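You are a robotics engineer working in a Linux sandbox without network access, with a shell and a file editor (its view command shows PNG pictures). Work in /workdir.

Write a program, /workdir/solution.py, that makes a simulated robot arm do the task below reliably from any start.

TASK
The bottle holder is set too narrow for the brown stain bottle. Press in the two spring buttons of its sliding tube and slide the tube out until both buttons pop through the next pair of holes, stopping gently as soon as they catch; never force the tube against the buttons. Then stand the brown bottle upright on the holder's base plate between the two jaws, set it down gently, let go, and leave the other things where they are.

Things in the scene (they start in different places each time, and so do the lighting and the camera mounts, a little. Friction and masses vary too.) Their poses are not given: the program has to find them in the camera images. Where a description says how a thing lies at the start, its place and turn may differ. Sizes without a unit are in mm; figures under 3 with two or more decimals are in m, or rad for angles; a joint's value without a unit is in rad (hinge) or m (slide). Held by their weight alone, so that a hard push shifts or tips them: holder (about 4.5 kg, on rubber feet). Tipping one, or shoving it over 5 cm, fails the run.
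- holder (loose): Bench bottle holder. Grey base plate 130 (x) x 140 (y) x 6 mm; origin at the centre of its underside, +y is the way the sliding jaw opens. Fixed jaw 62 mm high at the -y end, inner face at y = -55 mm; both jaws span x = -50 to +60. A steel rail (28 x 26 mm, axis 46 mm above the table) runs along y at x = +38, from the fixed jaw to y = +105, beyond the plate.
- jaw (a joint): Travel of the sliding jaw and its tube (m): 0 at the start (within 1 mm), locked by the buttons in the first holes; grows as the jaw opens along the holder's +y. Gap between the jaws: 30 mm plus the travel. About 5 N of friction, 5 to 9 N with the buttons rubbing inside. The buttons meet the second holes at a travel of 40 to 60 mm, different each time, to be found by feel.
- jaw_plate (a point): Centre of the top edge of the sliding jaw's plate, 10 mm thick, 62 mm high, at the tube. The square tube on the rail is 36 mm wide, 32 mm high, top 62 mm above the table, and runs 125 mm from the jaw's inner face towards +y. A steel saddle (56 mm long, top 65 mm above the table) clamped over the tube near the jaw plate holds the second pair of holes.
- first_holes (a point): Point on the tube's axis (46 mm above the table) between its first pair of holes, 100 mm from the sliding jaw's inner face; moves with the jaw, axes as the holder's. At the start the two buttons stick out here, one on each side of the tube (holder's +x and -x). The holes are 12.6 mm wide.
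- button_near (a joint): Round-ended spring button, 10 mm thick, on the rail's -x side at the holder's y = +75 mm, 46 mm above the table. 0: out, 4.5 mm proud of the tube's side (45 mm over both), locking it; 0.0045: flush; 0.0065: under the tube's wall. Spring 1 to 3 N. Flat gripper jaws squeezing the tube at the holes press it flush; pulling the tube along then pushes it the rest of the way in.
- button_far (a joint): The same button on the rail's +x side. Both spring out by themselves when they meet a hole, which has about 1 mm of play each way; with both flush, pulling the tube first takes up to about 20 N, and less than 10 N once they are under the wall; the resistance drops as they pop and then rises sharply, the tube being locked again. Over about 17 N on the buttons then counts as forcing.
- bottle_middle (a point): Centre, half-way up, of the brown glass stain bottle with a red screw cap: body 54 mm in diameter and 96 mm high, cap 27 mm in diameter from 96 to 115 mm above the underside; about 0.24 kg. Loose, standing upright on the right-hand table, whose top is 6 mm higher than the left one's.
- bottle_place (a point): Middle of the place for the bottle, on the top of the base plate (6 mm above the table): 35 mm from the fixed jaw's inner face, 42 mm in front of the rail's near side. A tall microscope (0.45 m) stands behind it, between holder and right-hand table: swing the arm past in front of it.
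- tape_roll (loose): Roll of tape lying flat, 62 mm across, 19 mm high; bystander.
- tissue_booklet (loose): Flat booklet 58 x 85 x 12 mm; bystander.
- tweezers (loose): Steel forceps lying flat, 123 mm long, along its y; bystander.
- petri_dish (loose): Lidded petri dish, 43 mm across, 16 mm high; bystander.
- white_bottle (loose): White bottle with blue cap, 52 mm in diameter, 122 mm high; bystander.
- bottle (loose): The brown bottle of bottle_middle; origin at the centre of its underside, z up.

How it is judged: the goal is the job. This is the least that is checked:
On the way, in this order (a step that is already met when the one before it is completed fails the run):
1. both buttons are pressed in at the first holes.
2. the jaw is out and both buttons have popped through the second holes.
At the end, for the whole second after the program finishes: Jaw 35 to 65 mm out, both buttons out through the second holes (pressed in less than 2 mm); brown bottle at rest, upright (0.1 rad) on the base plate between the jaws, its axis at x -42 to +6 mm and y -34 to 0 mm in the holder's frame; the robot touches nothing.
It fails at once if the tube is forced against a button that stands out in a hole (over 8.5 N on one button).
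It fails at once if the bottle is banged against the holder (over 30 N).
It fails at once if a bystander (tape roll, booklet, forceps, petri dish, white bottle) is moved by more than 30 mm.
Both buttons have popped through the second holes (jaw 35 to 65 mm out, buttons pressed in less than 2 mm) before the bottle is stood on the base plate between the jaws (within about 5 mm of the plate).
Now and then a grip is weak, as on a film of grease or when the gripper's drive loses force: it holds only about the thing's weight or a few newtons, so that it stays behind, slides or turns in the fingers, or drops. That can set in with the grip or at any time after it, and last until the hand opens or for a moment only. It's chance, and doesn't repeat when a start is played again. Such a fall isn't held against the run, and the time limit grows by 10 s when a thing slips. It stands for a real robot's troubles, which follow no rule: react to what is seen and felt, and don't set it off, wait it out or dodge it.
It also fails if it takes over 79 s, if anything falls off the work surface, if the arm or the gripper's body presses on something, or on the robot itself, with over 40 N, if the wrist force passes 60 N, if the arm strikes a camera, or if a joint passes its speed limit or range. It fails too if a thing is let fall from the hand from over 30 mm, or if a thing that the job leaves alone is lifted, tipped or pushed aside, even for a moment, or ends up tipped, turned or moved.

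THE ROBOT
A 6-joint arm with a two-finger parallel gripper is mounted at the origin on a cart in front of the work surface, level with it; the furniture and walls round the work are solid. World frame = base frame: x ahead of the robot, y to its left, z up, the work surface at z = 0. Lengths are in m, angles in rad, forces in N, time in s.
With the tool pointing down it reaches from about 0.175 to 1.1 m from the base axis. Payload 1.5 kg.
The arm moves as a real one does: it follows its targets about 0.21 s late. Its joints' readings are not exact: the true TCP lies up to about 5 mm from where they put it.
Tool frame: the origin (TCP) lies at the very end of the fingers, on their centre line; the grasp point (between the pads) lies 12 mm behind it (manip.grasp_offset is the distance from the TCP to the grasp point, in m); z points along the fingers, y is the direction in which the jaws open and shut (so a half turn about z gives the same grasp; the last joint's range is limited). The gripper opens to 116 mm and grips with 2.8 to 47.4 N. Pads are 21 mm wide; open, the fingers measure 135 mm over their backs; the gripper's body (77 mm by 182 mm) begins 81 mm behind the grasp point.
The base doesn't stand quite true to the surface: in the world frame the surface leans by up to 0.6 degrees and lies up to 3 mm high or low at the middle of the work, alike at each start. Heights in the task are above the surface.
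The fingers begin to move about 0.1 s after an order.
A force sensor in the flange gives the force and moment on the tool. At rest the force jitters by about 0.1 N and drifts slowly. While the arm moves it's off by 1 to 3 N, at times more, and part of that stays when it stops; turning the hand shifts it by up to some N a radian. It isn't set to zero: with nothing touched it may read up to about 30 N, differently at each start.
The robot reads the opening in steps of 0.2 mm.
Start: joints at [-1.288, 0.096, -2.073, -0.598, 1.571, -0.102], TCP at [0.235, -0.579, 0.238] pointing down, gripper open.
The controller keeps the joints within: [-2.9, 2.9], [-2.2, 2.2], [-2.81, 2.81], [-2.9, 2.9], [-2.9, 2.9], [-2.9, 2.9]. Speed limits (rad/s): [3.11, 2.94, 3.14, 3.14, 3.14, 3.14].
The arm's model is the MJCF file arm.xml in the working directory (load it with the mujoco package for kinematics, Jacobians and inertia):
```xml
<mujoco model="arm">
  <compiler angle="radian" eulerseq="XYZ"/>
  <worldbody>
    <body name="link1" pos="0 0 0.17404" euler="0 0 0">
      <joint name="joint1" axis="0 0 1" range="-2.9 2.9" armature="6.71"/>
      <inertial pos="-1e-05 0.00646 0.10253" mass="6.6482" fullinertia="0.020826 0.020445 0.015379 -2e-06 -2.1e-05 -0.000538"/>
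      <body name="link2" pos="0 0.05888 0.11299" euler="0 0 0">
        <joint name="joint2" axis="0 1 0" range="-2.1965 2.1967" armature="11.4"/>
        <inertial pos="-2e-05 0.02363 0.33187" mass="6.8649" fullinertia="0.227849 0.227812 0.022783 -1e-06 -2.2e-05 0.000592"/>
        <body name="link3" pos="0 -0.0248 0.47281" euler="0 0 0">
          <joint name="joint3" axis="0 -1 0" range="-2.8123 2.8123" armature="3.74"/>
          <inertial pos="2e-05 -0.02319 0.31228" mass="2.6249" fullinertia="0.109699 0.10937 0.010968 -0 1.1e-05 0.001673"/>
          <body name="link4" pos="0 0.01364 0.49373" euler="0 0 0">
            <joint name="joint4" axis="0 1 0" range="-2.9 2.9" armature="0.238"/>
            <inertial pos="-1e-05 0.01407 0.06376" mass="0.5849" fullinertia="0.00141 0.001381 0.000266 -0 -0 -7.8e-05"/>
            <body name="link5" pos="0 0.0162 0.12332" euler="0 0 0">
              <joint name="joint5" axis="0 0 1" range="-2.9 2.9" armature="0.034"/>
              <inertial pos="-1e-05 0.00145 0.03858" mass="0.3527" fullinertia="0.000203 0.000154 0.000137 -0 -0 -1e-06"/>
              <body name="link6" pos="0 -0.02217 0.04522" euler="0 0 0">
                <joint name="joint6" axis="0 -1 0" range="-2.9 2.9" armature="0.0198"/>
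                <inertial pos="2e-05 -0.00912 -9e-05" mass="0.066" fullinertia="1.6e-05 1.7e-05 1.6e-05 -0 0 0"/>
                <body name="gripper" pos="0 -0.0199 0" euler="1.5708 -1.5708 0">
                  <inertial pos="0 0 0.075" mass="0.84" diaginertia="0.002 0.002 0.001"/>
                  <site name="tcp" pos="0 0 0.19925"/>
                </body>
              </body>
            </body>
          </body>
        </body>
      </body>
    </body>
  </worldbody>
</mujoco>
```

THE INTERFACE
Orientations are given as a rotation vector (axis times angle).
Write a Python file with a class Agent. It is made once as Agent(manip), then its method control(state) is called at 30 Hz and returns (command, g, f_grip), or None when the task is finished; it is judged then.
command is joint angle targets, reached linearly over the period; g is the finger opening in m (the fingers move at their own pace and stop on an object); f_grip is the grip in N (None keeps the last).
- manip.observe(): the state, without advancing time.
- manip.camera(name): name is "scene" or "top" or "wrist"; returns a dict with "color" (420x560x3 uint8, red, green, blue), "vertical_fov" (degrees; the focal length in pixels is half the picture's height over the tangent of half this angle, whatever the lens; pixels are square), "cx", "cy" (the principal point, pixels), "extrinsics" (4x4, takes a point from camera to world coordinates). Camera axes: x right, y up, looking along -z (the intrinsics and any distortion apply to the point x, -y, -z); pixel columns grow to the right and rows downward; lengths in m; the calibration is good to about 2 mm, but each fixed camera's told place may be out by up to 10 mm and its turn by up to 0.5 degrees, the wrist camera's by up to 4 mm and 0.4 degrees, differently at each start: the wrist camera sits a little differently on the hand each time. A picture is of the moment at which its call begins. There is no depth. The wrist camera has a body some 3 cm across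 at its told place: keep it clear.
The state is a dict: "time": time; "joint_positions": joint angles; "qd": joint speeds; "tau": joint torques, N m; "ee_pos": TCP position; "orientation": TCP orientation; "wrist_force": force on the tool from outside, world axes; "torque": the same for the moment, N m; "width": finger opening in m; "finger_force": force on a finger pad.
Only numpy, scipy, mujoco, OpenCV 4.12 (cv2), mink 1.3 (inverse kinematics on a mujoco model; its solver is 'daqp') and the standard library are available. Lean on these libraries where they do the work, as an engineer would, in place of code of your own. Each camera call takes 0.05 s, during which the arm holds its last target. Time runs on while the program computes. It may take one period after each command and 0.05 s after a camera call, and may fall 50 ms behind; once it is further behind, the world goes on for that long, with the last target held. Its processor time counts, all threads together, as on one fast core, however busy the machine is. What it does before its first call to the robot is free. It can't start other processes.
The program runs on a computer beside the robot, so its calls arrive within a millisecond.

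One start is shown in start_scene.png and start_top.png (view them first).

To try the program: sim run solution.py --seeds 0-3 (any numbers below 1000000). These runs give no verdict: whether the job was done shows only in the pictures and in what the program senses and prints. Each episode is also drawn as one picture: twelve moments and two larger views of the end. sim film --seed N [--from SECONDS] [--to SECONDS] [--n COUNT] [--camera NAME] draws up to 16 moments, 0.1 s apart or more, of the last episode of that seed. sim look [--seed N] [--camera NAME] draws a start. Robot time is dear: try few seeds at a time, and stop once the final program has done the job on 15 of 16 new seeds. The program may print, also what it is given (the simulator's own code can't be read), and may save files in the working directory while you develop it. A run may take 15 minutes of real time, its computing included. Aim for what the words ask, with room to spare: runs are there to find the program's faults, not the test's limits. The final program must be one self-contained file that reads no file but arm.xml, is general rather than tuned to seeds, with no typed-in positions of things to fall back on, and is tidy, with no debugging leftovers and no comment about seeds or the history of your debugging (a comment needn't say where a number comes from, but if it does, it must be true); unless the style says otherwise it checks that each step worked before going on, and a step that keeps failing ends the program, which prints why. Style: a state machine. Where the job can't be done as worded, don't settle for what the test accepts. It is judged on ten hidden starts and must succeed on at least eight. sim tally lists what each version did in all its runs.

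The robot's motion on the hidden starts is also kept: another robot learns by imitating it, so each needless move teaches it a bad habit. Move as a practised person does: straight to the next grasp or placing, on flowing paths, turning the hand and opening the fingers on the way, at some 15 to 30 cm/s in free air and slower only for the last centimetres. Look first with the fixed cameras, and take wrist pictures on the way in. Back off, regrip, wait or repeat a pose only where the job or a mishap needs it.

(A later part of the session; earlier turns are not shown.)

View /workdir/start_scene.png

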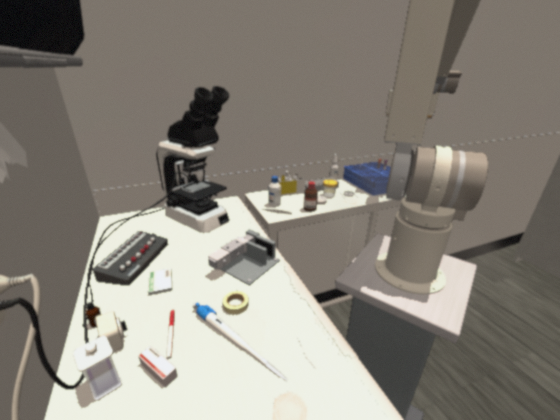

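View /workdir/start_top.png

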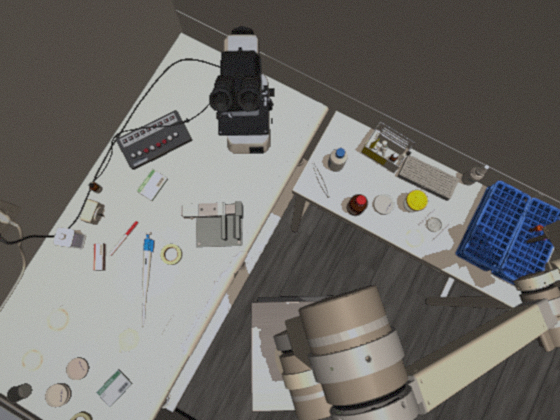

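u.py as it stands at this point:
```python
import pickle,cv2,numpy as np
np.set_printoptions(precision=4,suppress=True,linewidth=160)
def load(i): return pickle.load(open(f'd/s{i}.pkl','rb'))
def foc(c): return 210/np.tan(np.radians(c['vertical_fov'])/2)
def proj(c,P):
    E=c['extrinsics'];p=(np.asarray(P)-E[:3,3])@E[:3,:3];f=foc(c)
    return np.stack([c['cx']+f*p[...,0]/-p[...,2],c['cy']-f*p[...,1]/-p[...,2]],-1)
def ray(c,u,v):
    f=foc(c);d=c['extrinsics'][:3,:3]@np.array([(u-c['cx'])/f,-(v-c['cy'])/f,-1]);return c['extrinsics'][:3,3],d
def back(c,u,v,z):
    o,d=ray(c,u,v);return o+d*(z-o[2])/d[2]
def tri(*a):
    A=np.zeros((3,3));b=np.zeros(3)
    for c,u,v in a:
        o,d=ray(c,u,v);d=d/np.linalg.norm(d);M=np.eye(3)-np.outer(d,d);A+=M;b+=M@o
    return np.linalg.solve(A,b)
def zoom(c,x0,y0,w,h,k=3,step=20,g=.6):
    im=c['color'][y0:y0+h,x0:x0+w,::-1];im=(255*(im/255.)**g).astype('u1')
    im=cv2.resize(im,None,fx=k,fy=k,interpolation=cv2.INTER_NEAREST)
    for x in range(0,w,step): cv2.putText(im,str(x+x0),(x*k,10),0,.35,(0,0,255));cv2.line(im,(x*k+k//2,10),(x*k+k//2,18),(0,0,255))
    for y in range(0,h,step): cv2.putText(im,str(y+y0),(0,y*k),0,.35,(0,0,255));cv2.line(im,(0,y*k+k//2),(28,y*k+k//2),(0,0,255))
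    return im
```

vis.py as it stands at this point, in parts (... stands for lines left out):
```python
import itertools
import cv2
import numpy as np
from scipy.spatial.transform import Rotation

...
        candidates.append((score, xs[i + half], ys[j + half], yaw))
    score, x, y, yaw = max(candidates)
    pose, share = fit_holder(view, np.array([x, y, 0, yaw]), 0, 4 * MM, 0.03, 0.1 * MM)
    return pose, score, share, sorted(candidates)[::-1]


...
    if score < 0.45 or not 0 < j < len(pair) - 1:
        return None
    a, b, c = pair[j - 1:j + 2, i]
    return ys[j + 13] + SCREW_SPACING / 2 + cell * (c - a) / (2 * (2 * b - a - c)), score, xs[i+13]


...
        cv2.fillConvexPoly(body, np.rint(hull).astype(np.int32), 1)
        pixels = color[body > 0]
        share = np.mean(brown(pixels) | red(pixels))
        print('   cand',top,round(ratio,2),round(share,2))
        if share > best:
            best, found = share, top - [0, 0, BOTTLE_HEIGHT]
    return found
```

```bash
cd /workdir; python - <<'E'
s=open('vis.py').read()
s=s.replace("        print('   cand',top,round(ratio,2),round(share,2))\n","")
s=s.replace(", score, xs[i+13]","").replace("return pose, score, share, sorted(candidates)[::-1]","return pose if score > 0.4 and share > 0.55 else None")
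s=s.replace("import itertools\nimport cv2\n","from collections import deque\n\nimport cv2\nimport mink\nimport mujoco\n")
open('vis.py','w').write(s)
E
cat > ctl.py <<'E'


def cap_in_hand(view):
    """Centre of the cap's top in the tool frame, from its size and place in a wrist picture."""
    local = View({"color": view.color, "vertical_fov": 0, "cx": 0, "cy": 0}) if 0 else view
    found = max(blobs(red(view.balanced())), key=lambda blob: blob[1], default=(None, 0))
    if found[1] < 300:
        return None
    centre, area = found
    top = view.at_height(centre, view.hand[2, 3] + 0.05)
    eye = view.pose[:3, 3]
    for _ in range(5):
        seen, size = centre_and_area(outline(view, top, CAP_RADIUS, CAP_HEIGHT))
        top = top + view.at_height(centre, top[2]) - view.at_height(seen, top[2])
        top = eye + (top - eye) * np.sqrt(size / area)
    return apply(np.linalg.inv(view.hand), top)


# ---------------------------------------------------------------- motion

DT = 1 / 30
FAST, BRISK, SLOW = 0.29, 0.17, 0.08


def hand_rotation(yaw):
    """The hand pointing down, its fingers closing along the direction yaw."""
    return turn(yaw) @ np.array([[0, -1, 0], [-1, 0, 0], [0, 0, -1]])


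class Motion:
    """Hand poses (x, y, z, yaw) along a route: a lead point runs through the waypoints and the
    command is its running average, which rounds the corners and ramps the speed."""

    WEIGHTS = np.hanning(19)[1:-1] / np.hanning(19).sum()

    def __init__(self, joints, pose):
        self.arm = mink.Configuration(mujoco.MjModel.from_xml_path("arm.xml"), joints)
        self.task = mink.FrameTask("tcp", "site", position_cost=1, orientation_cost=0.3)
        self.limits = [mink.ConfigurationLimit(self.arm.model, min_distance_from_limits=0.03)]
        self.route = []
        self.halt(pose)

    def halt(self, pose=None):
        self.pose = np.array(self.pose if pose is None else pose)
        self.trail = np.tile(self.pose, (len(self.WEIGHTS), 1))
        self.route = []

    def follow(self, *route):
        """Each leg is (goal, speed); a goal may be a function, to track an improving estimate."""
        self.route = list(route)

    def shift(self, step):
        """Move at once, for steps made by feel."""
        self.trail[:, :3] += step

    @property
    def lead(self):
        return self.trail[-1]

    @property
    def resting(self):
        return not self.route and np.ptp(self.trail, axis=0).max() < 0.2 * MM

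    def step(self):
        lead, left = self.lead.copy(), DT
        while self.route and left > 0:
            goal, speed = self.route[0]
            gap = (goal() if callable(goal) else goal) - lead
            needed = max(np.linalg.norm(gap[:3]) / speed, abs(gap[3]) / 1.5, 1e-9)
            lead += gap * min(1, left / needed)
            if needed <= left:
                self.route.pop(0)
            left -= needed
        self.trail = np.vstack([self.trail[1:], lead])
        self.pose = self.WEIGHTS @ self.trail
        self.task.set_target(mink.SE3.from_matrix(transform(self.pose[:3], hand_rotation(self.pose[3]))))
        for _ in range(3):
            self.arm.integrate_inplace(mink.solve_ik(self.arm, [self.task], 1, "daqp", 1e-8, limits=self.limits), 1)
        return self.arm.q


# ---------------------------------------------------------------- the job

TUBE_OPENING, TUBE_GRIP = 70 * MM, 40
BOTTLE_OPENING, BOTTLE_GRIP = 76 * MM, 25
GRIP_HEIGHT = 64 * MM
SWING_RADIUS = 0.42


class Failure(Exception):
    pass


class Agent:
    def __init__(self, manip):
        self.manip = manip
        self.state = manip.observe()
        y_axis = self.hand()[:3, 1]
        self.motion = Motion(self.state["joint_positions"], np.r_[self.tcp, np.arctan2(-y_axis[1], -y_axis[0])])
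        self.opening, self.grip = self.state["width"], 20
        self.travel = 0
        self.enter(self.look)

    def enter(self, state):
        self.running = state()

    def control(self, state):
        self.state = state
        while self.running:
            try:
                next(self.running)
                return self.motion.step(), self.opening, self.grip
            except StopIteration as finished:
                if finished.value is None:
                    return None
                self.enter(finished.value)
            except Failure as failure:
                print("Stopped:", failure)
                return None

    @property
    def tcp(self):
        return np.array(self.state["ee_pos"])

    def hand(self):
        return transform(self.state["ee_pos"], Rotation.from_rotvec(self.state["orientation"]).as_matrix())

    def wrist_view(self):
        shot = self.manip.camera("wrist")
        hand = shot["extrinsics"] @ np.linalg.inv(self.told_mount)
        return View(shot, hand @ self.mount, hand, self.state["width"])

    def on_holder(self, x, y, z):
        return np.r_[apply(frame(self.holder), [x, y, z]), self.holder[3]]

    def force(self):
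        return turn(self.holder[3]).T @ (self.state["wrist_force"] - self.zero)

    def wait(self, seconds):
        for _ in range(round(seconds / DT)):
            yield

    def arrive(self, tolerance):
        while not self.motion.resting:
            yield
        for _ in range(20):
            if np.linalg.norm(self.tcp - self.motion.pose[:3]) < tolerance:
                break
            yield

    def swing(self, z, yaw):
        bearing = (np.arctan2(self.holder[1], self.holder[0]) + np.arctan2(self.bottle[1], self.bottle[0])) / 2
        return np.r_[turn(bearing) @ [SWING_RADIUS, 0, z], yaw]

    def look(self):
        shot = self.manip.camera("wrist")
        self.told_mount = np.linalg.inv(self.hand()) @ shot["extrinsics"]
        self.mount, share = calibrate_mount(shot, self.hand(), self.state["width"])
        top = View(self.manip.camera("top"))
        self.holder, self.bottle = find_holder(top), find_bottle(top, BOTTLE_TABLE_Z)
        self.white = [cap for cap, _ in caps(top, blue(top.balanced()), BOTTLE_TABLE_Z + WHITE_BOTTLE_HEIGHT)]
        self.note('look', self.holder, self.bottle, share)
        yield
        return self.reach_tube

    def see_holder(self, doubt):
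        view = self.wrist_view()
        pose, share = fit_holder(view, self.holder, self.travel, doubt, 1.6 * doubt, 5 * MM)
        saddle = find_saddle(view, pose, 25 * MM + self.travel, 16 * MM)
        self.note('holder', self.tcp, pose, share, saddle)
        if share > 0.6 and saddle is not None:
            self.holder = pose
            return saddle

    def reach_tube(self):
        def above(height, back=0):
            return lambda: self.on_holder(TUBE_X, BUTTON_Y - back, height)

        self.opening = TUBE_OPENING
        self.motion.follow((self.swing(0.21, self.holder[3]), FAST), (above(0.19, 0.015), FAST), (above(0.085), BRISK))
        while np.linalg.norm((self.tcp - above(0)()[:3])[:2]) > 0.05:
            yield
        while self.see_holder(0.025) is None:
            yield from self.wait(0.1)
        self.motion.follow((above(0.085), BRISK), (above(BUTTON_Z - self.manip.grasp_offset), SLOW))
        while self.tcp[2] > 0.125:
            yield
        self.see_holder(0.006)
        self.motion.route.append((above(BUTTON_Z - self.manip.grasp_offset), SLOW))
        yield from self.arrive(1.5 * MM)
        return self.squeeze

    def squeeze(self):
        self.opening, self.grip = 0.02, TUBE_GRIP
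        yield
        self.saddle = self.see_holder(0.003)
        yield
        self.zero = self.state["wrist_force"]
        yield from self.wait(.7)
        return self.pull

    def pull(self):
        axes = turn(self.holder[3])
        start, sent, goal, low = self.tcp, 0, BUTTON_Y - self.saddle, 99
        self.note('goal', goal)
        for tick in range(600):
            f = self.force()
            moved = (self.tcp - start) @ axes[:, 1]
            speed = 0.012 if sent < 0.008 else 0.03 if sent < goal - 0.010 else 0.004
            side = 0.0001 * (f - f.clip(-1.5, 1.5))
            self.note('pull', round(sent*1e3,2), round(moved*1e3,2), f, self.state['width'], self.state['finger_force'])
            if moved > 0.012 and speed == 0.004:
                low = min(low, -f[1])
                if -f[1] > max(low + 4, 9.5):
                    break
            if -f[1] > 25:
                raise Failure('force')
            self.motion.shift(axes @ [side[0], speed, side[2]] * DT)
            sent += speed * DT
            yield
        self.motion.shift(-axes[:, 1] * 1.5 * MM)
        for _ in range(15):
            self.note('stop', (self.tcp - start) @ axes[:, 1], self.force())
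            yield
        self.travel = moved
        self.travel = self.see_holder(0.003) - self.saddle
        self.opening = BOTTLE_OPENING
        yield from self.wait(0.25)
        return self.reach_bottle

    def reach_bottle(self):
        yaw = self.holder[3]
        def above(height):
            return lambda: np.r_[self.bottle + [0, 0, height], yaw]
        self.motion.follow((self.motion.lead + [0, 0, 0.07, 0], BRISK), (self.swing(0.18, yaw), FAST), (above(0.17), FAST), (above(0.13), BRISK))
        while self.tcp[2] < 0.085:
            yield
        self.see_holder(0.004)
        for reach in (0.1, 0.02):
            while np.linalg.norm((self.tcp - self.bottle)[:2]) > reach:
                yield
            seen = find_bottle(self.wrist_view(), self.bottle[2])
            self.note('bottle', self.tcp, seen)
            self.bottle = seen
            self.motion.route += [(above(0.13), BRISK), (above(GRIP_HEIGHT), SLOW)] if reach > .05 else [(above(GRIP_HEIGHT), SLOW)]
        yield from self.arrive(1.5 * MM)
        self.opening, self.grip = 0.03, BOTTLE_GRIP
        yield from self.wait(0.5)
        self.note('cap', cap_in_hand(self.wrist_view()), self.state['width'], self.state['finger_force'])
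        y = FIXED_JAW_Y + (START_GAP + self.travel) / 2
        self.motion.follow((self.motion.lead + [0, 0, 0.07, 0], BRISK), (self.swing(0.17, yaw), FAST), (self.on_holder(-0.02, y, 0.165), FAST), (self.on_holder(-0.02, y, 0.08), .1))
        for _ in range(4):
            yield from self.wait(0.7)
            self.note('cap', cap_in_hand(self.wrist_view()), self.state['width'], self.state['finger_force'])
        yield from self.arrive(2 * MM)
        self.zero = self.state["wrist_force"]
        while self.force()[2] < 2.5:
            self.motion.shift([0, 0, -0.008 * DT])
            self.note('down', self.tcp[2], self.motion.pose[2], self.force())
            yield
        self.motion.halt(np.r_[self.motion.pose[:2], self.tcp[2], self.motion.pose[3]])
        self.opening = BOTTLE_OPENING
        for _ in range(9):
            self.note('open', self.tcp[2], self.force(), self.state['width'])
            yield
        self.motion.follow((self.motion.lead + [0, 0, 0.08, 0], BRISK))
        yield from self.arrive(5 * MM)
        self.wrist_view()
E
cat > devtail.py <<'E'


import pickle, time as _t
_Base = Agent
class _M:
    def __init__(s, m, a): s.m = m; s.a = a; s.grasp_offset = m.grasp_offset
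    def observe(s): return s.m.observe()
    def camera(s, n):
        c = s.m.camera(n); s.a.pics.append(dict(c, name=n, st=s.a.state)); return c
class Agent(_Base):
    def __init__(s, m):
        s.pics, s.log, s.notes = [], [], []
        super().__init__(_M(m, s))
    def note(s, *a): s.notes.append((s.state['time'],) + a)
    def enter(s, state):
        s.note('STATE', state.__name__); super().enter(state)
    def control(s, st):
        t = _t.process_time()
        try: r = super().control(st)
        except Exception:
            import traceback; traceback.print_exc(); r = None
        s.log.append((st, s.motion.pose.copy(), s.opening, s.grip, _t.process_time() - t))
        if r is None or st['time'] > 75:
            top = [p for p in s.pics if p['name'] == 'top'][0]
            n = int(abs(top['extrinsics'][0, 3]) * 1e7) % 100000
            s.manip.camera('top'); s.manip.camera('scene')
            pickle.dump(dict(pics=s.pics, log=s.log, notes=s.notes, mount=s.mount, told=s.told_mount), open(f'/workdir/d/r{n}.pkl', 'wb'))
            print('id', n); return None
        return r
E
cat > go.sh <<'E'
cat vis.py ctl.py devtail.py > dev.py
sim run dev.py --seeds $1 > d/out.txt 2>&1; cat d/out.txt
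python - <<'F'
import re,os
for b in re.split(r'(?m)^(?=seed \d+:)',open('d/out.txt').read()):
    a=re.match(r'seed (\d+):',b);i=re.search(r'id (\d+)',b)
    if a and i: os.replace(f'd/r{i[1]}.pkl',f'd/run{a[1]}.pkl')
F
E
cat > show.py <<'E'
import sys
from u import *
r=pickle.load(open(f'd/run{sys.argv[1]}.pkl','rb'));skip=sys.argv[2].split(',') if len(sys.argv)>2 else []
for n in r['notes']:
    if n[1] not in skip: print(f'{n[0]:.2f}',*[round(float(x),4) if isinstance(x,float) else x for x in n[1:]])
E
sh go.sh 0; python show.py 0
```

```text
seed 0: ran (32.45 s)
  peaks (forces smoothed over 0.04 s; joint_speed as a share of its limit): {'wrist_N': 37.2, 'joint_speed': 0.33}
  printed:
    id 92507
seed 0 drawn, picture: /workdir/pics/film_22_0.png
1 run
0.00 STATE look
0.00 look [ 0.3595  0.3026  0.     -0.2571] [ 0.502  -0.1306  0.006 ] 1.0
0.13 STATE reach_tube
3.80 holder [0.4084 0.3162 0.1892] [ 0.352   0.303   0.0047 -0.2357] 0.8832 0.0332
4.38 holder [0.4128 0.3629 0.122 ] [ 0.3524  0.3034  0.004  -0.2331] 0.8543 0.0332
5.33 STATE squeeze
5.37 holder [0.4064 0.3673 0.0394] [ 0.3527  0.3034  0.0033 -0.232 ] 0.6627 0.0333
6.15 STATE pull
6.15 goal 0.0417
6.15 pull 0.0 0.0 [ 2.6028 -0.7823  3.616 ] 0.0355 39.9998
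6.18 pull 0.4 -0.0 [ 2.3741 -0.794   4.0017] 0.0355 39.9997
6.22 pull 0.8 0.0 [ 2.3836 -0.9163  4.2144] 0.0355 39.9998
6.25 pull 1.2 0.0 [ 2.2984 -0.8626  4.7065] 0.0355 40.0
6.28 pull 1.6 0.01 [ 2.0139 -1.0111  5.4588] 0.0355 40.0002
6.32 pull 2.0 0.01 [ 2.2095 -1.1121  7.063 ] 0.0355 39.9998
6.35 pull 2.4 0.01 [ 2.1611 -1.0035  8.9277] 0.0355 39.9998
6.38 pull 2.8 0.03 [ 2.0505 -2.8135 10.1158] 0.0355 39.9995
6.42 pull 3.2 0.05 [ 3.013  -4.9553 12.0502] 0.0355 39.9998
6.45 pull 3.6 0.06 [ 3.6548 -5.181  14.4182] 0.0355 39.9999
6.48 pull 4.0 0.08 [ 4.1036 -5.9366 15.6654] 0.0355 40.001
6.52 pull 4.4 0.13 [ 4.6632 -6.6434 16.0612] 0.0355 40.0003
6.55 pull 4.8 0.22 [ 4.181  -8.0795 16.5959] 0.0355 40.0001
6.58 pull 5.2 0.4 [ 3.7661 -8.9286 16.334 ] 0.0355 40.0011
6.62 pull 5.6 0.63 [ 3.5835 -8.921  16.4846] 0.0355 40.0
6.65 pull 6.0 0.9 [ 3.9486 -9.4718 16.3075] 0.0355 39.9998
6.68 pull 6.4 1.24 [ 4.1427 -9.1219 15.7945] 0.0355 40.0001
6.72 pull 6.8 1.6 [ 3.8138 -9.2833 15.1563] 0.0355 40.0
6.75 pull 7.2 1.97 [ 3.597  -9.3344 14.7745] 0.0355 39.9992
6.78 pull 7.6 2.34 [  3.1435 -10.149   14.0293] 0.0355 40.0003
6.82 pull 8.0 2.7 [  3.3913 -10.5162  13.4642] 0.0355 40.0003
6.85 pull 9.0 3.05 [  4.0201 -10.5871  13.4506] 0.0355 40.0007
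6.88 pull 10.0 3.32 [  2.9906 -11.4774  14.3389] 0.0355 40.0006
6.92 pull 11.0 3.61 [  2.75   -12.2415  15.725 ] 0.0355 40.0013
6.95 pull 12.0 3.92 [  3.0277 -13.1584  16.8206] 0.0355 40.0012
6.98 pull 13.0 4.43 [  3.2671 -12.4306  15.5786] 0.0355 40.0006
7.02 pull 14.0 5.17 [  3.7162 -10.7435  12.72  ] 0.0355 40.0019
7.05 pull 15.0 6.05 [ 3.7105 -9.2307 11.4779] 0.0355 40.0003
7.08 pull 16.0 6.99 [ 3.8987 -7.792  10.2926] 0.0355 40.0002
7.12 pull 17.0 7.96 [ 3.6567 -7.2332 10.299 ] 0.0355 40.0005
7.15 pull 18.0 8.94 [ 4.125  -7.7001 10.5349] 0.0355 40.0001
7.18 pull 19.0 9.92 [ 4.2389 -7.2313  9.799 ] 0.0355 40.0009
7.22 pull 20.0 10.89 [ 4.226  -7.037   9.1063] 0.0355 40.0007
7.25 pull 21.0 11.87 [ 4.7014 -7.931   8.0241] 0.0355 40.0013
7.28 pull 22.0 12.83 [ 5.1359 -7.8721  8.9623] 0.0355 40.0016
7.32 pull 23.0 13.81 [ 4.9659 -8.1171  8.8924] 0.0355 40.0012
7.35 pull 24.0 14.79 [ 5.0652 -7.9584  9.2122] 0.0355 40.001
7.38 pull 25.0 15.77 [ 4.9434 -7.9399  8.9716] 0.0355 40.0011
7.42 pull 26.0 16.75 [ 4.0826 -8.1976  8.6774] 0.0355 40.0017
7.45 pull 27.0 17.73 [ 4.9277 -8.0044  8.1737] 0.0355 40.0014
7.48 pull 28.0 18.72 [ 5.1127 -7.5167  8.5249] 0.0355 40.0005
7.52 pull 29.0 19.7 [ 4.9853 -7.2348  8.7869] 0.0355 40.001
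7.55 pull 30.0 20.69 [ 4.8515 -6.9339  8.6276] 0.0355 40.0009
7.58 pull 31.0 21.67 [ 5.2927 -7.2829  8.0618] 0.0355 40.0008
7.62 pull 32.0 22.66 [ 4.8318 -7.3713  8.2461] 0.0355 40.0008
7.65 pull 32.13 23.65 [ 4.5439 -7.916   8.4188] 0.0355 40.0013
7.68 pull 32.27 24.64 [ 3.9427 -7.6195  8.6214] 0.0355 40.0006
7.72 pull 32.4 25.6 [ 4.561  -7.054   7.8667] 0.0355 40.001
7.75 pull 32.53 26.46 [ 4.0957 -7.1482  8.0242] 0.0355 40.0005
7.78 pull 32.67 27.19 [ 4.3323 -6.2638  7.5111] 0.0355 40.0015
7.82 pull 32.8 27.78 [ 4.4775 -7.027   7.8305] 0.0355 40.0016
7.85 pull 32.93 28.23 [ 4.7617 -7.0155  8.0454] 0.0355 40.0015
7.88 pull 33.07 28.57 [ 4.5856 -7.1676  8.2917] 0.0355 40.001
7.92 pull 33.2 28.84 [ 4.6614 -6.2234  7.7333] 0.0355 40.0014
7.95 pull 33.33 29.04 [ 4.6665 -7.1209  7.4818] 0.0355 40.0015
7.98 pull 33.47 29.22 [ 4.6872 -7.3058  7.2961] 0.0355 40.001
8.02 pull 33.6 29.37 [ 4.7977 -7.2202  7.3455] 0.0355 40.0017
8.05 pull 33.73 29.51 [ 4.9163 -6.5541  6.9297] 0.0355 40.0016
8.08 pull 33.87 29.64 [ 5.057  -6.6088  7.0697] 0.0355 40.0022
8.12 pull 34.0 29.77 [ 4.7657 -6.7279  7.1133] 0.0355 40.002
8.15 pull 34.13 29.89 [ 4.7109 -6.8138  7.045 ] 0.0355 40.001
8.18 pull 34.27 30.01 [ 4.8722 -6.8993  6.9495] 0.0355 40.0014
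8.22 pull 34.4 30.14 [ 4.5221 -6.9824  7.0924] 0.0355 40.0016
8.25 pull 34.53 30.26 [ 4.5757 -7.4696  7.1906] 0.0355 40.0013
8.28 pull 34.67 30.38 [ 4.4639 -7.1693  6.8889] 0.0355 40.0014
8.32 pull 34.8 30.5 [ 4.3506 -7.1386  7.1603] 0.0355 40.0013
8.35 pull 34.93 30.62 [ 4.3371 -7.7127  7.3077] 0.0355 40.001
8.38 pull 35.07 30.73 [ 4.0997 -7.3424  7.0303] 0.0355 40.0012
8.42 pull 35.2 30.85 [ 4.1371 -7.3517  6.8544] 0.0355 40.002
8.45 pull 35.33 30.97 [ 4.2184 -7.1154  7.0063] 0.0355 40.0012
8.48 pull 35.47 31.09 [ 4.6181 -7.3884  6.7242] 0.0355 40.0015
8.52 pull 35.6 31.21 [ 4.4627 -7.1845  6.3232] 0.0355 40.0016
8.55 pull 35.73 31.33 [ 4.4603 -6.9601  6.1984] 0.0355 40.0016
8.58 pull 35.87 31.45 [ 4.5463 -6.8343  5.9087] 0.0355 40.0013
8.62 pull 36.0 31.57 [ 4.6161 -7.6281  5.848 ] 0.0355 40.0012
8.65 pull 36.13 31.69 [ 4.6593 -7.4932  5.723 ] 0.0355 40.0011
8.68 pull 36.27 31.81 [ 4.4077 -7.206   5.5554] 0.0355 40.0023
8.72 pull 36.4 31.94 [ 4.6811 -7.1591  5.882 ] 0.0355 40.0017
8.75 pull 36.53 32.06 [ 4.7201 -6.7171  5.3974] 0.0355 40.0015
8.78 pull 36.67 32.19 [ 4.9925 -6.7046  5.3795] 0.0355 40.002
8.82 pull 36.8 32.32 [ 4.3016 -6.5562  4.9979] 0.0355 40.002
8.85 pull 36.93 32.44 [ 4.3897 -6.586   5.1864] 0.0355 40.002
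8.88 pull 37.07 32.57 [ 4.4243 -6.5407  4.9479] 0.0355 40.0014
8.92 pull 37.2 32.71 [ 4.4723 -6.6197  5.1026] 0.0355 40.0027
8.95 pull 37.33 32.84 [ 3.9163 -6.7693  4.9376] 0.0355 40.0011
8.98 pull 37.47 32.98 [ 4.256  -6.8129  5.0904] 0.0355 40.0019
9.02 pull 37.6 33.12 [ 4.0858 -6.7673  4.8156] 0.0355 40.0021
9.05 pull 37.73 33.25 [ 4.0244 -7.1226  4.3393] 0.0355 40.0016
9.08 pull 37.87 33.39 [ 3.7237 -6.8646  4.4668] 0.0355 40.002
9.12 pull 38.0 33.53 [ 4.0819 -6.8713  4.2012] 0.0355 40.0016
9.15 pull 38.13 33.67 [ 4.2738 -6.3013  4.2307] 0.0355 40.0025
9.18 pull 38.27 33.8 [ 4.1783 -6.3071  4.4473] 0.0355 40.0019
9.22 pull 38.4 33.93 [ 4.1808 -6.5655  4.239 ] 0.0355 40.0018
9.25 pull 38.53 34.07 [ 4.1149 -6.1806  4.46  ] 0.0355 40.0018
9.28 pull 38.67 34.2 [ 4.2758 -6.0629  4.5667] 0.0355 40.0022
9.32 pull 38.8 34.33 [ 4.2819 -5.8468  4.214 ] 0.0355 40.0018
9.35 pull 38.93 34.47 [ 4.7932 -5.6401  3.9938] 0.0355 40.0021
9.38 pull 39.07 34.6 [ 4.6336 -5.3084  3.6836] 0.0355 40.0017
9.42 pull 39.2 34.74 [ 4.39   -5.6854  3.5401] 0.0355 40.0018
9.45 pull 39.33 34.88 [ 4.1985 -5.4934  3.4694] 0.0355 40.0012
9.48 pull 39.47 35.01 [ 4.6126 -5.5723  3.2997] 0.0355 40.0024
9.52 pull 39.6 35.15 [ 4.4392 -5.5366  2.8641] 0.0355 40.0021
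9.55 pull 39.73 35.29 [ 4.4263 -5.3723  3.0035] 0.0355 40.002
9.58 pull 39.87 35.43 [ 4.2219 -5.2734  3.0848] 0.0355 40.0026
9.62 pull 40.0 35.57 [ 4.4935 -5.2761  3.0491] 0.0355 40.0017
9.65 pull 40.13 35.72 [ 4.247  -5.6103  3.07  ] 0.0355 40.0023
9.68 pull 40.27 35.87 [ 4.3437 -5.4299  2.8331] 0.0355 40.0019
9.72 pull 40.4 36.02 [ 4.0092 -5.3203  2.4004] 0.0355 40.0018
9.75 pull 40.53 36.17 [ 4.2126 -5.2664  2.4016] 0.0355 40.0021
9.78 pull 40.67 36.32 [ 4.2091 -4.9987  2.2482] 0.0355 40.002
9.82 pull 40.8 36.47 [ 4.4489 -4.4611  2.3323] 0.0355 40.0022
9.85 pull 40.93 36.63 [ 4.5012 -4.105   2.6638] 0.0355 40.0022
9.88 pull 41.07 36.78 [ 4.1952 -4.307   2.0934] 0.0355 40.0018
9.92 pull 41.2 36.94 [ 4.1895 -3.8077  2.4629] 0.0355 40.0021
9.95 pull 41.33 37.13 [ 4.4982 -3.6875  1.9924] 0.0355 40.0011
9.98 pull 41.47 37.31 [ 4.2914 -3.667   1.3558] 0.0355 40.0024
10.02 pull 41.6 37.48 [ 3.8139 -3.4142  0.9561] 0.0355 40.0028
10.05 pull 41.73 37.67 [ 3.9067 -2.4401  0.6353] 0.0355 40.0017
10.08 pull 41.87 37.86 [ 4.5469 -1.9009  0.6448] 0.0355 40.0007
10.12 pull 42.0 38.04 [ 4.7854 -1.9989  0.4183] 0.0355 40.0016
10.15 pull 42.13 38.27 [ 5.0137 -1.3267 -0.0706] 0.0355 40.0016
10.18 pull 42.27 38.54 [ 5.2306 -1.2203 -1.3154] 0.0355 40.001
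10.22 pull 42.4 38.87 [ 4.7416 -0.9484 -3.1227] 0.0355 40.0016
10.25 pull 42.53 39.24 [ 5.049   0.3211 -4.3017] 0.0355 40.0016
10.28 pull 42.67 39.5 [ 5.4701 -0.9052 -4.2756] 0.0355 40.0001
10.32 pull 42.8 39.67 [ 5.0622 -2.285  -3.233 ] 0.0355 40.0017
10.35 pull 42.93 39.77 [ 4.9434 -3.671  -2.0471] 0.0355 40.0017
10.38 pull 43.07 39.85 [ 4.479  -4.4097 -1.3529] 0.0355 40.0021
10.42 pull 43.2 39.92 [ 4.4102 -4.8776 -0.6368] 0.0355 40.0023
10.45 pull 43.33 39.98 [ 4.3364 -4.8713 -0.7112] 0.0355 40.0022
10.48 pull 43.47 40.06 [ 4.4926 -4.859  -0.311 ] 0.0355 40.0021
10.52 pull 43.6 40.16 [ 4.0507 -4.966  -0.3375] 0.0355 40.0023
10.55 pull 43.73 40.27 [ 4.0199 -4.975  -0.0252] 0.0355 40.002
10.58 pull 43.87 40.39 [ 3.9523 -5.1304  0.0354] 0.0355 40.002
10.62 pull 44.0 40.52 [ 3.9317 -5.1727  0.2302] 0.0355 40.0024
10.65 pull 44.13 40.66 [ 4.1996 -5.2486  0.3923] 0.0355 40.002
10.68 pull 44.27 40.8 [ 4.2886 -5.1066  0.4175] 0.0355 40.002
10.72 pull 44.4 40.93 [ 3.9034 -5.2778  0.9049] 0.0355 40.0022
10.75 pull 44.53 41.07 [ 3.419  -5.2555  0.5644] 0.0355 40.0022
10.78 pull 44.67 41.21 [ 3.3424 -5.4172  0.6698] 0.0355 40.0022
10.82 pull 44.8 41.34 [ 3.4364 -5.3615  0.679 ] 0.0355 40.0023
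10.85 pull 44.93 41.48 [ 3.281  -5.0734  0.6855] 0.0355 40.0021
10.88 pull 45.07 41.62 [ 3.2098 -4.9448  1.1259] 0.0355 40.0022
10.92 pull 45.2 41.75 [ 3.513  -4.909   0.5314] 0.0355 40.002
10.95 pull 45.33 41.89 [ 3.4484 -4.9516  0.2912] 0.0355 40.0021
10.98 pull 45.47 42.02 [ 3.5908 -4.9542  0.2207] 0.0355 40.0022
11.02 pull 45.6 42.16 [ 3.5174 -5.0502  0.13  ] 0.0355 40.002
11.05 pull 45.73 42.29 [ 3.519  -4.9593  0.2454] 0.0355 40.0024
11.08 pull 45.87 42.43 [ 3.2071 -5.3518 -0.2003] 0.0355 40.0023
11.12 pull 46.0 42.56 [ 2.729  -5.6381 -0.0656] 0.0355 40.0024
11.15 pull 46.13 42.69 [ 2.6766 -5.5364 -0.0163] 0.0355 40.0026
11.18 pull 46.27 42.78 [ 2.7373 -6.38    0.5884] 0.0355 40.0026
11.22 pull 46.4 42.85 [ 2.36   -7.1808  1.1224] 0.0355 40.0027
11.25 pull 46.53 42.89 [ 2.509  -8.2259  2.3796] 0.0355 40.0026
11.28 pull 46.67 42.94 [ 2.2735 -9.089   2.9508] 0.0355 40.0024
11.32 pull 46.8 42.98 [ 2.0804 -9.855   3.577 ] 0.0355 40.0025
11.32 stop 0.043 [ 2.0804 -9.855   3.577 ]
11.35 stop 0.043 [  1.8257 -10.2813   4.2626]
11.38 stop 0.043 [  1.6798 -11.0566   5.0377]
11.42 stop 0.0431 [  1.8893 -11.1258   5.1018]
11.45 stop 0.0431 [  1.7191 -10.8687   5.1019]
11.48 stop 0.0431 [  1.8245 -10.8383   4.9903]
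11.52 stop 0.0431 [  1.8481 -10.8813   5.1664]
11.55 stop 0.0431 [  2.0138 -10.674    5.1697]
11.58 stop 0.0431 [  1.955  -10.9651   5.003 ]
11.62 stop 0.0431 [  1.7375 -10.9377   4.9636]
11.65 stop 0.0431 [  1.7996 -10.7385   5.1657]
11.68 stop 0.0431 [  1.9364 -10.7427   5.2291]
11.72 stop 0.0431 [  1.7698 -10.8887   5.023 ]
11.75 stop 0.0431 [  1.9827 -11.043    5.1025]
11.78 stop 0.0431 [  2.1654 -10.8248   5.0567]
11.82 holder [0.4169 0.4094 0.0391] [ 0.3528  0.3034  0.0036 -0.2285] 0.6641 0.0762
12.13 STATE reach_bottle
12.87 holder [0.4174 0.4111 0.0864] [ 0.3528  0.3037  0.0038 -0.2343] 0.764 0.076
14.72 bottle [ 0.4679 -0.044   0.1804] [ 0.5016 -0.1287  0.006 ]
15.07 bottle [ 0.4967 -0.1117  0.1712] [ 0.5013 -0.129   0.006 ]
16.78 cap [ 0.0026  0.0002 -0.0525] 0.0535 25.0029
17.53 cap [ 0.0033  0.     -0.0192] 0.0506 0.0641
18.28 cap [ 0.1158 -0.0757  0.033 ] 0.0301 0.0
19.03 cap None 0.0301 0.0
19.78 cap None 0.0301 0.0
20.47 down 0.0853 0.0838 [0. 0. 0.]
20.50 down 0.0849 0.0835 [ 0.0505 -0.0251 -0.0823]
20.53 down 0.0847 0.0832 [ 0.2318 -0.0411  0.2841]
20.57 down 0.0846 0.083 [0.0167 0.0604 0.2263]
20.60 down 0.0845 0.0827 [0.2972 0.2699 0.4396]
20.63 down 0.0845 0.0824 [ 0.1615  0.0216 -0.0715]
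20.67 down 0.0844 0.0822 [ 0.1802  0.3885 -0.0163]
20.70 down 0.0842 0.0819 [ 0.0766  0.3355 -0.0039]
20.73 down 0.0839 0.0816 [-0.4654  0.5202  0.525 ]
20.77 down 0.0836 0.0814 [-0.7567  0.3096  0.7157]
20.80 down 0.0832 0.0811 [-0.674  -0.0197  0.6788]
20.83 down 0.0829 0.0808 [-0.5611 -0.3297  1.2369]
20.87 down 0.0825 0.0806 [-0.5745 -0.2087  0.5868]
20.90 down 0.0822 0.0803 [-0.9204 -0.2076 -0.0697]
20.93 down 0.0818 0.08 [-1.1558 -0.2765 -0.44  ]
20.97 down 0.0815 0.0798 [-0.5358 -0.1236  0.0954]
21.00 down 0.0812 0.0795 [-1.0323 -0.0947  0.6923]
21.03 down 0.0809 0.0792 [-0.7502  0.2381  0.3521]
21.07 down 0.0806 0.079 [-0.608  -0.256   0.6929]
21.10 down 0.0803 0.0787 [-0.5883  0.1176  0.7233]
21.13 down 0.0801 0.0784 [-0.6285  0.1209  0.4891]
21.17 down 0.0798 0.0782 [-0.6488  0.1094  0.9412]
21.20 down 0.0795 0.0779 [-0.9032  0.0844  1.1917]
21.23 down 0.0792 0.0776 [-0.2669  0.025   1.0811]
21.27 down 0.079 0.0774 [-0.4507  0.2603  1.0538]
21.30 down 0.0787 0.0771 [-1.3969  0.7978  0.5024]
21.33 down 0.0784 0.0768 [-0.788   0.52    0.9423]
21.37 down 0.0782 0.0766 [-1.0578  0.3291  1.3536]
21.40 down 0.0779 0.0763 [-0.5853  0.6563  1.0026]
21.43 down 0.0776 0.076 [-0.6692  0.7525  0.5252]
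21.47 down 0.0774 0.0758 [-1.0296  0.3019  0.1317]
21.50 down 0.0771 0.0755 [-0.7454  0.6951  0.0385]
21.53 down 0.0768 0.0752 [-1.1362  0.6819  0.1985]
21.57 down 0.0766 0.075 [-0.4159  0.7245 -0.3769]
21.60 down 0.0763 0.0747 [-0.1476  0.3125  0.0471]
21.63 down 0.076 0.0744 [-0.3972  0.1202 -0.4764]
21.67 down 0.0758 0.0742 [-0.4498  0.5768 -0.5514]
21.70 down 0.0755 0.0739 [-0.7392  0.0104 -0.0888]
21.73 down 0.0752 0.0736 [-0.4834  0.6478 -0.0819]
21.77 down 0.075 0.0734 [-0.2511  1.1497  0.5154]
21.80 down 0.0747 0.0731 [-0.2645  0.8227  0.4342]
21.83 down 0.0744 0.0728 [-0.2577  0.8239  0.7665]
21.87 down 0.0742 0.0726 [-0.3462  0.2694  1.1606]
21.90 down 0.0739 0.0723 [-0.5069  0.137   0.851 ]
21.93 down 0.0736 0.072 [-0.5371  0.1656  1.4659]
21.97 down 0.0734 0.0718 [-1.1452  0.4163  0.5947]
22.00 down 0.0731 0.0715 [-1.093   0.2448  0.8653]
22.03 down 0.0728 0.0712 [-0.9953  0.4101  0.9501]
22.07 down 0.0726 0.071 [-0.4688  0.134   1.1981]
22.10 down 0.0723 0.0707 [-0.8448 -0.0989  0.9916]
22.13 down 0.072 0.0704 [-0.7204 -0.0362  0.2885]
22.17 down 0.0718 0.0702 [-0.769  -0.0437  0.406 ]
22.20 down 0.0715 0.0699 [-0.6931  0.2038  0.0285]
22.23 down 0.0712 0.0696 [-1.2333  0.1338  0.6003]
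22.27 down 0.071 0.0694 [-1.0459  0.3587  0.5125]
22.30 down 0.0707 0.0691 [-0.6293  0.5224  0.4068]
22.33 down 0.0704 0.0688 [-0.3311  0.5253  0.4504]
22.37 down 0.0702 0.0686 [-0.8518  1.0706  0.6859]
22.40 down 0.0699 0.0683 [-0.9928  0.702   0.5869]
22.43 down 0.0696 0.068 [-0.4813  0.8751  0.6349]
22.47 down 0.0694 0.0678 [-0.8544  0.4555  0.4005]
22.50 down 0.0691 0.0675 [-0.5229  0.3125  0.5354]
22.53 down 0.0688 0.0672 [-0.4511  0.3325  0.5155]
22.57 down 0.0686 0.067 [-0.278  -0.173   0.6215]
22.60 down 0.0683 0.0667 [-0.9497 -0.003   0.5514]
22.63 down 0.068 0.0664 [-0.6841 -0.301   0.1306]
22.67 down 0.0678 0.0662 [-0.5523 -0.4795  0.1974]
22.70 down 0.0675 0.0659 [-0.3611  0.0305 -0.067 ]
22.73 down 0.0672 0.0656 [-0.5202  0.0029  0.1149]
22.77 down 0.067 0.0654 [-0.5289  0.0762  0.5835]
22.80 down 0.0667 0.0651 [-0.349   0.7779  0.1581]
22.83 down 0.0664 0.0648 [-0.4158  0.9424  0.5303]
22.87 down 0.0662 0.0646 [-0.3518  1.1462  0.5068]
22.90 down 0.0659 0.0643 [-0.6237  0.7918  0.6933]
22.93 down 0.0656 0.064 [-1.0134  0.7257  0.444 ]
22.97 down 0.0654 0.0638 [-0.7026 -0.5386  0.5528]
23.00 down 0.0651 0.0635 [-0.6541 -0.6362  1.1129]
23.03 down 0.0648 0.0632 [-0.7546 -0.6627  0.8697]
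23.07 down 0.0646 0.063 [-0.7914 -0.8309  1.0899]
23.10 down 0.0643 0.0627 [-0.5891 -0.4146  0.8969]
23.13 down 0.064 0.0624 [-0.2317 -0.2593  0.6931]
23.17 down 0.0637 0.0622 [-0.7415 -0.0156  0.0853]
23.20 down 0.0635 0.0619 [-1.6528  0.112   0.4068]
23.23 down 0.0632 0.0616 [-1.201   0.2728  0.8405]
23.27 down 0.063 0.0614 [-1.2987  0.038   0.3531]
23.30 down 0.0627 0.0611 [-0.8663  0.3931  0.6858]
23.33 down 0.0624 0.0608 [-0.6934  0.3141  0.4745]
23.37 down 0.0622 0.0606 [-0.7262  0.3855  0.7057]
23.40 down 0.0619 0.0603 [-0.7224  0.1083  0.5033]
23.43 down 0.0616 0.06 [-0.86    0.2432  0.8024]
23.47 down 0.0614 0.0598 [-0.8461 -0.0473  0.6087]
23.50 down 0.0611 0.0595 [-0.8823  0.5499  0.4486]
23.53 down 0.0608 0.0592 [-0.7039  0.5117  0.4108]
23.57 down 0.0606 0.059 [-0.0769 -0.1249  0.3608]
23.60 down 0.0603 0.0587 [ 0.0207 -0.3127  0.2469]
23.63 down 0.06 0.0584 [-0.4826 -0.5946  0.2516]
23.67 down 0.0598 0.0582 [-1.1834 -0.7422  0.3608]
23.70 down 0.0595 0.0579 [-1.1958 -0.6502  1.0486]
23.73 down 0.0592 0.0576 [-0.713  -0.8616  0.554 ]
23.77 down 0.059 0.0574 [-0.8828 -0.2721  0.5523]
23.80 down 0.0587 0.0571 [-0.5194 -0.1924  0.3001]
23.83 down 0.0584 0.0568 [-0.1554 -0.1167  0.1673]
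23.87 down 0.0582 0.0566 [-0.8211 -0.2446  0.2413]
23.90 down 0.0579 0.0563 [-0.5391  0.0559 -0.0119]
23.93 down 0.0576 0.056 [-0.3672  0.2737 -0.0913]
23.97 down 0.0574 0.0558 [-0.9229  0.1017 -0.3859]
24.00 down 0.0571 0.0555 [-0.9322 -0.2377 -0.2268]
24.03 down 0.0568 0.0552 [-0.43   -0.0537 -0.3069]
24.07 down 0.0566 0.055 [-0.5283  0.0337 -0.6208]
24.10 down 0.0563 0.0547 [-0.185   0.048  -0.1907]
24.13 down 0.056 0.0544 [-0.1299  0.1254 -0.0811]
24.17 down 0.0558 0.0542 [-0.3148  0.0126  0.3401]
24.20 down 0.0555 0.0539 [-0.0533 -0.1972  0.4715]
24.23 down 0.0552 0.0536 [0.2659 0.0026 0.4363]
24.27 down 0.055 0.0534 [ 0.0586 -0.0924  0.5352]
24.30 down 0.0547 0.0531 [-0.0191 -0.3775  0.3052]
24.33 down 0.0544 0.0528 [-0.0564 -0.7703  0.9201]
24.37 down 0.0542 0.0526 [-0.0619 -0.4079  0.9655]
24.40 down 0.0539 0.0523 [-0.3339 -0.5838  0.8682]
24.43 down 0.0536 0.052 [-0.3032 -0.78    1.1661]
24.47 down 0.0534 0.0518 [-1.0341 -0.6317  0.8234]
24.50 down 0.0531 0.0515 [-1.1808 -0.4338  0.4464]
24.53 down 0.0528 0.0512 [-1.0392 -0.0942  0.8352]
24.57 down 0.0526 0.051 [-0.8316  0.7505  0.9844]
24.60 down 0.0523 0.0507 [-0.9111  0.6557  1.0152]
24.63 down 0.052 0.0504 [-1.0565  0.6112  0.5938]
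24.67 down 0.0518 0.0502 [-1.5505  0.4762  0.7875]
24.70 down 0.0515 0.0499 [-1.6803  0.3246  0.5425]
24.73 down 0.0512 0.0496 [-1.9925 -0.1237  0.8437]
24.77 down 0.051 0.0494 [-1.7765  0.0608  0.417 ]
24.80 down 0.0507 0.0491 [-1.5977  0.7955  0.7695]
24.83 down 0.0504 0.0488 [-1.1321  0.3665  0.4031]
24.87 down 0.0502 0.0486 [-1.2182  0.0634  0.3296]
24.90 down 0.0499 0.0483 [-1.3237 -0.0143  0.4691]
24.93 down 0.0496 0.048 [-1.1729  0.4078  0.3014]
24.97 down 0.0494 0.0478 [-1.0265  0.0492  0.5453]
25.00 down 0.0491 0.0475 [-0.6505 -0.2819  0.2836]
25.03 down 0.0488 0.0472 [-0.3392 -0.1269 -0.0367]
25.07 down 0.0485 0.047 [-0.4445 -0.0087  0.1997]
25.10 down 0.0483 0.0467 [-0.8977 -0.0794  0.067 ]
25.13 down 0.048 0.0464 [-0.4176  0.049   0.026 ]
25.17 down 0.0478 0.0462 [-0.5432  0.0659  0.0731]
25.20 down 0.0475 0.0459 [-0.8593  0.0519  0.0894]
25.23 down 0.0472 0.0456 [-0.5198 -0.5557  0.126 ]
25.27 down 0.047 0.0454 [-0.5972 -0.6355  0.0259]
25.30 down 0.0467 0.0451 [-0.981  -0.0922  0.4319]
25.33 down 0.0464 0.0448 [-1.1669  0.122   0.2126]
25.37 down 0.0462 0.0446 [-0.7113  0.0172  0.5573]
25.40 down 0.0459 0.0443 [-0.1611 -0.1429  0.547 ]
25.43 down 0.0456 0.044 [-0.4298  0.3016  0.7226]
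25.47 down 0.0453 0.0438 [-0.3357  0.1597  0.5317]
25.50 down 0.0451 0.0435 [-0.6351  0.1423  0.8869]
25.53 down 0.0448 0.0432 [-0.8936 -0.3007  1.071 ]
25.57 down 0.0445 0.043 [-0.463  -0.4782  0.418 ]
25.60 down 0.0443 0.0427 [-0.1815 -0.449   0.5915]
25.63 down 0.044 0.0424 [-0.6126 -0.328   0.8143]
25.67 down 0.0437 0.0422 [-0.5701 -0.1158  0.9456]
25.70 down 0.0435 0.0419 [-0.7906 -0.521   1.4059]
25.73 down 0.0432 0.0416 [-1.0286  0.088   1.6426]
25.77 down 0.0429 0.0414 [-0.7059  0.0463  1.7418]
25.80 down 0.0427 0.0411 [-1.0363 -0.184   1.0099]
25.83 down 0.0424 0.0408 [-0.5952 -0.1328  1.2847]
25.87 down 0.0421 0.0406 [-0.9475  0.0211  0.8667]
25.90 down 0.0419 0.0403 [-0.8359  0.0103  0.5664]
25.93 down 0.0416 0.04 [-0.5196 -0.2879  1.1118]
25.97 down 0.0413 0.0398 [-0.5757 -0.4208  1.4187]
26.00 down 0.0411 0.0395 [-0.6103 -0.0306  1.5292]
26.03 down 0.0408 0.0392 [-0.4367  0.0978  1.6566]
26.07 down 0.0405 0.039 [-0.5996 -0.0362  1.7295]
26.10 down 0.0402 0.0387 [-0.3719 -0.1495  1.5837]
26.13 down 0.04 0.0384 [-0.32   -0.2972  0.6195]
26.17 down 0.0397 0.0382 [-0.5379 -0.3387  0.4672]
26.20 down 0.0394 0.0379 [-0.8715 -0.8363  0.1851]
26.23 down 0.0392 0.0376 [-0.7947 -0.504   0.2505]
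26.27 down 0.0389 0.0374 [-0.8389 -0.3994  0.0164]
26.30 down 0.0386 0.0371 [-0.655  -0.1137 -0.4548]
26.33 down 0.0384 0.0368 [-0.7241 -0.496   0.1575]
26.37 down 0.0381 0.0366 [-0.7324 -0.8546  0.1791]
26.40 down 0.0378 0.0363 [-0.9668 -0.7233  0.3187]
26.43 down 0.0375 0.036 [-0.9053 -1.0389  0.3962]
26.47 down 0.0373 0.0358 [-0.4167 -0.6669  0.4655]
26.50 down 0.037 0.0355 [-1.2412 -0.4993  0.8478]
26.53 down 0.0367 0.0352 [-0.8444 -0.1627  0.3922]
26.57 down 0.0364 0.035 [-0.8714 -0.5954  0.4284]
26.60 down 0.0362 0.0347 [-1.1976 -0.7581  0.4038]
26.63 down 0.0359 0.0344 [-1.0746 -0.363  -0.1019]
26.67 down 0.0356 0.0342 [-0.9106 -0.1132  0.1996]
26.70 down 0.0354 0.0339 [-1.1457 -0.0865  0.0641]
26.73 down 0.0351 0.0336 [-0.7081 -0.7411  0.0347]
26.77 down 0.0348 0.0334 [-0.3653 -0.6904  0.0556]
26.80 down 0.0345 0.0331 [-0.4916 -0.6849  0.4506]
26.83 down 0.0343 0.0328 [-0.7186 -0.7444  0.4089]
26.87 down 0.034 0.0326 [-1.211  -0.7654  0.2162]
26.90 down 0.0337 0.0323 [-0.9261 -0.8008  0.285 ]
26.93 down 0.0334 0.032 [-0.6167  0.0289  0.1362]
26.97 down 0.0332 0.0318 [-1.0335 -0.2836  0.4645]
27.00 down 0.0329 0.0315 [-1.1854  0.0665  0.7249]
27.03 down 0.0326 0.0312 [-0.3819 -0.0273  0.6848]
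27.07 down 0.0323 0.031 [-0.109   0.0953 -0.0863]
27.10 down 0.0321 0.0307 [ 0.2154  0.3017 -0.0078]
27.13 down 0.0318 0.0304 [-0.2821 -0.1105  0.1263]
27.17 down 0.0315 0.0302 [-0.4629  0.2332  0.3814]
27.20 down 0.0312 0.0299 [-0.8559  0.0192  0.4929]
27.23 down 0.031 0.0296 [-0.4412  0.5895 -0.0292]
27.27 down 0.0307 0.0294 [-0.0913  0.4024  0.1626]
27.30 down 0.0304 0.0291 [ 0.1125  0.1438 -0.5255]
27.33 down 0.0301 0.0288 [-0.2357  0.4304 -0.4243]
27.37 down 0.0299 0.0286 [-0.2305 -0.2102 -0.075 ]
27.40 down 0.0296 0.0283 [0.0366 0.3276 0.3923]
27.43 down 0.0293 0.028 [-0.0834  0.2252  0.9054]
27.47 down 0.029 0.0278 [-0.7818  0.2511  1.0249]
27.50 down 0.0288 0.0275 [-0.524   0.6901  0.905 ]
27.53 down 0.0285 0.0272 [-0.5352  0.3339  1.0748]
27.57 down 0.0282 0.027 [-0.6929  0.2555  0.9912]
27.60 down 0.0279 0.0267 [-0.9371  0.486   0.785 ]
27.63 down 0.0276 0.0264 [-1.2026  0.4556  0.4926]
27.67 down 0.0274 0.0262 [-1.1118  0.1296  0.3216]
27.70 down 0.0271 0.0259 [-0.8376  0.0532  0.2013]
27.73 down 0.0268 0.0256 [-0.8907 -0.112   0.1653]
27.77 down 0.0265 0.0254 [-0.887  -0.1297  0.404 ]
27.80 down 0.0263 0.0251 [-1.1187 -0.2311  0.6155]
27.83 down 0.026 0.0248 [-1.48    0.1987  0.1959]
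27.87 down 0.0257 0.0246 [-1.0843 -0.1666  0.5233]
27.90 down 0.0254 0.0243 [-0.9307  0.1029  0.4897]
27.93 down 0.0251 0.024 [-1.5789 -0.3188  0.484 ]
27.97 down 0.0249 0.0238 [-1.3876 -0.6277  0.3958]
28.00 down 0.0246 0.0235 [-1.2302 -0.1363  0.6634]
28.03 down 0.0243 0.0232 [-1.0591  0.0548  1.1259]
28.07 down 0.024 0.023 [-0.5228 -0.0396  0.6564]
28.10 down 0.0237 0.0227 [-0.3963  0.0575  0.9265]
28.13 down 0.0235 0.0224 [-1.0163  0.5     0.7836]
28.17 down 0.0232 0.0222 [-0.6735  0.6708  0.369 ]
28.20 down 0.0229 0.0219 [-1.0217  0.0062 -0.1581]
28.23 down 0.0226 0.0216 [-0.9878 -0.1858 -0.091 ]
28.27 down 0.0223 0.0214 [-1.2143 -0.0343  0.0736]
28.30 down 0.0221 0.0211 [-0.9515  0.3525  0.5231]
28.33 down 0.0218 0.0208 [-0.456   0.1604  0.7772]
28.37 down 0.0217 0.0206 [-0.6579  0.0512  0.9553]
28.40 down 0.0216 0.0203 [-0.362   0.1817  0.9446]
28.43 down 0.0214 0.02 [-0.7099 -0.1419  0.5914]
28.47 down 0.0212 0.0198 [-0.3861  0.1134  0.168 ]
28.50 down 0.021 0.0195 [-0.4072 -0.2659  0.4621]
28.53 down 0.0208 0.0192 [-0.2326 -0.3086  0.542 ]
28.57 down 0.0205 0.019 [-0.0078 -0.4585  0.2133]
28.60 down 0.0203 0.0187 [-0.056   0.2133 -0.1218]
28.63 down 0.02 0.0184 [0.0145 0.2699 0.3154]
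28.67 down 0.0197 0.0182 [0.0754 0.6132 0.2809]
28.70 down 0.0195 0.0179 [-0.1667  0.6519  0.6009]
28.73 down 0.0192 0.0176 [-0.4739  0.7971  0.2139]
28.77 down 0.0189 0.0174 [-0.5106  0.4519  0.6726]
28.80 down 0.0187 0.0171 [-0.5075  0.6347  0.6033]
28.83 down 0.0184 0.0168 [-0.9793  0.4597 -0.0143]
28.87 down 0.0181 0.0166 [-1.2589  0.552   0.5352]
28.90 down 0.0179 0.0163 [-0.8867 -0.1593  0.7402]
28.93 down 0.0176 0.016 [-0.5419  0.0368  0.7424]
28.97 down 0.0173 0.0158 [-0.5278  0.2271  0.9991]
29.00 down 0.0171 0.0155 [-0.2283 -0.1407  0.9235]
29.03 down 0.0168 0.0152 [-0.8526 -0.0308  0.6773]
29.07 down 0.0166 0.015 [-0.4064 -0.2347  0.6709]
29.10 down 0.0163 0.0147 [-0.413  -0.3936  0.7261]
29.13 down 0.016 0.0144 [-0.4313 -0.3914  0.8762]
29.17 down 0.0158 0.0142 [-0.3422 -0.7112  0.4714]
29.20 down 0.0155 0.0139 [-0.5469 -0.6587  0.5816]
29.23 down 0.0152 0.0136 [-0.5724 -0.6327 -0.0095]
29.27 down 0.015 0.0134 [-0.3711 -0.3361  0.3278]
29.30 down 0.0147 0.0131 [-0.6117 -0.3261  0.2292]
29.33 down 0.0144 0.0128 [-0.4687 -0.1     0.8494]
29.37 down 0.0142 0.0126 [-0.5365 -0.2053  0.6823]
29.40 down 0.0139 0.0123 [-0.7914 -0.2708  0.2561]
29.43 down 0.0136 0.012 [-0.4972 -0.1609  0.5401]
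29.47 down 0.0134 0.0118 [-0.3542  0.168   0.2534]
29.50 down 0.0131 0.0115 [-0.846   0.165   0.4529]
29.53 down 0.0128 0.0112 [-1.3207  0.4582 -0.1799]
29.57 down 0.0126 0.011 [-1.1816 -0.0122  0.5382]
29.60 down 0.0123 0.0107 [-1.5122 -0.3556  0.969 ]
29.63 open 0.0121 [-5.4149 -5.9989 13.4729] 0.0301
29.67 open 0.012 [ -9.5077 -11.7174  24.8014] 0.0301
29.70 open 0.012 [-12.1634 -15.8169  33.2184] 0.0301
29.73 open 0.0119 [-13.4084 -17.1087  36.0196] 0.0301
29.77 open 0.0121 [ 0.3139 -8.508  19.5802] 0.0317
29.80 open 0.0124 [0.7724 0.9253 4.0303] 0.0346
29.83 open 0.0124 [-0.2263  0.8485  1.0999] 0.0381
29.87 open 0.0125 [-0.5686  0.4412  1.0395] 0.0421
29.90 open 0.0125 [-0.3734  0.6859  1.1117] 0.0464
```

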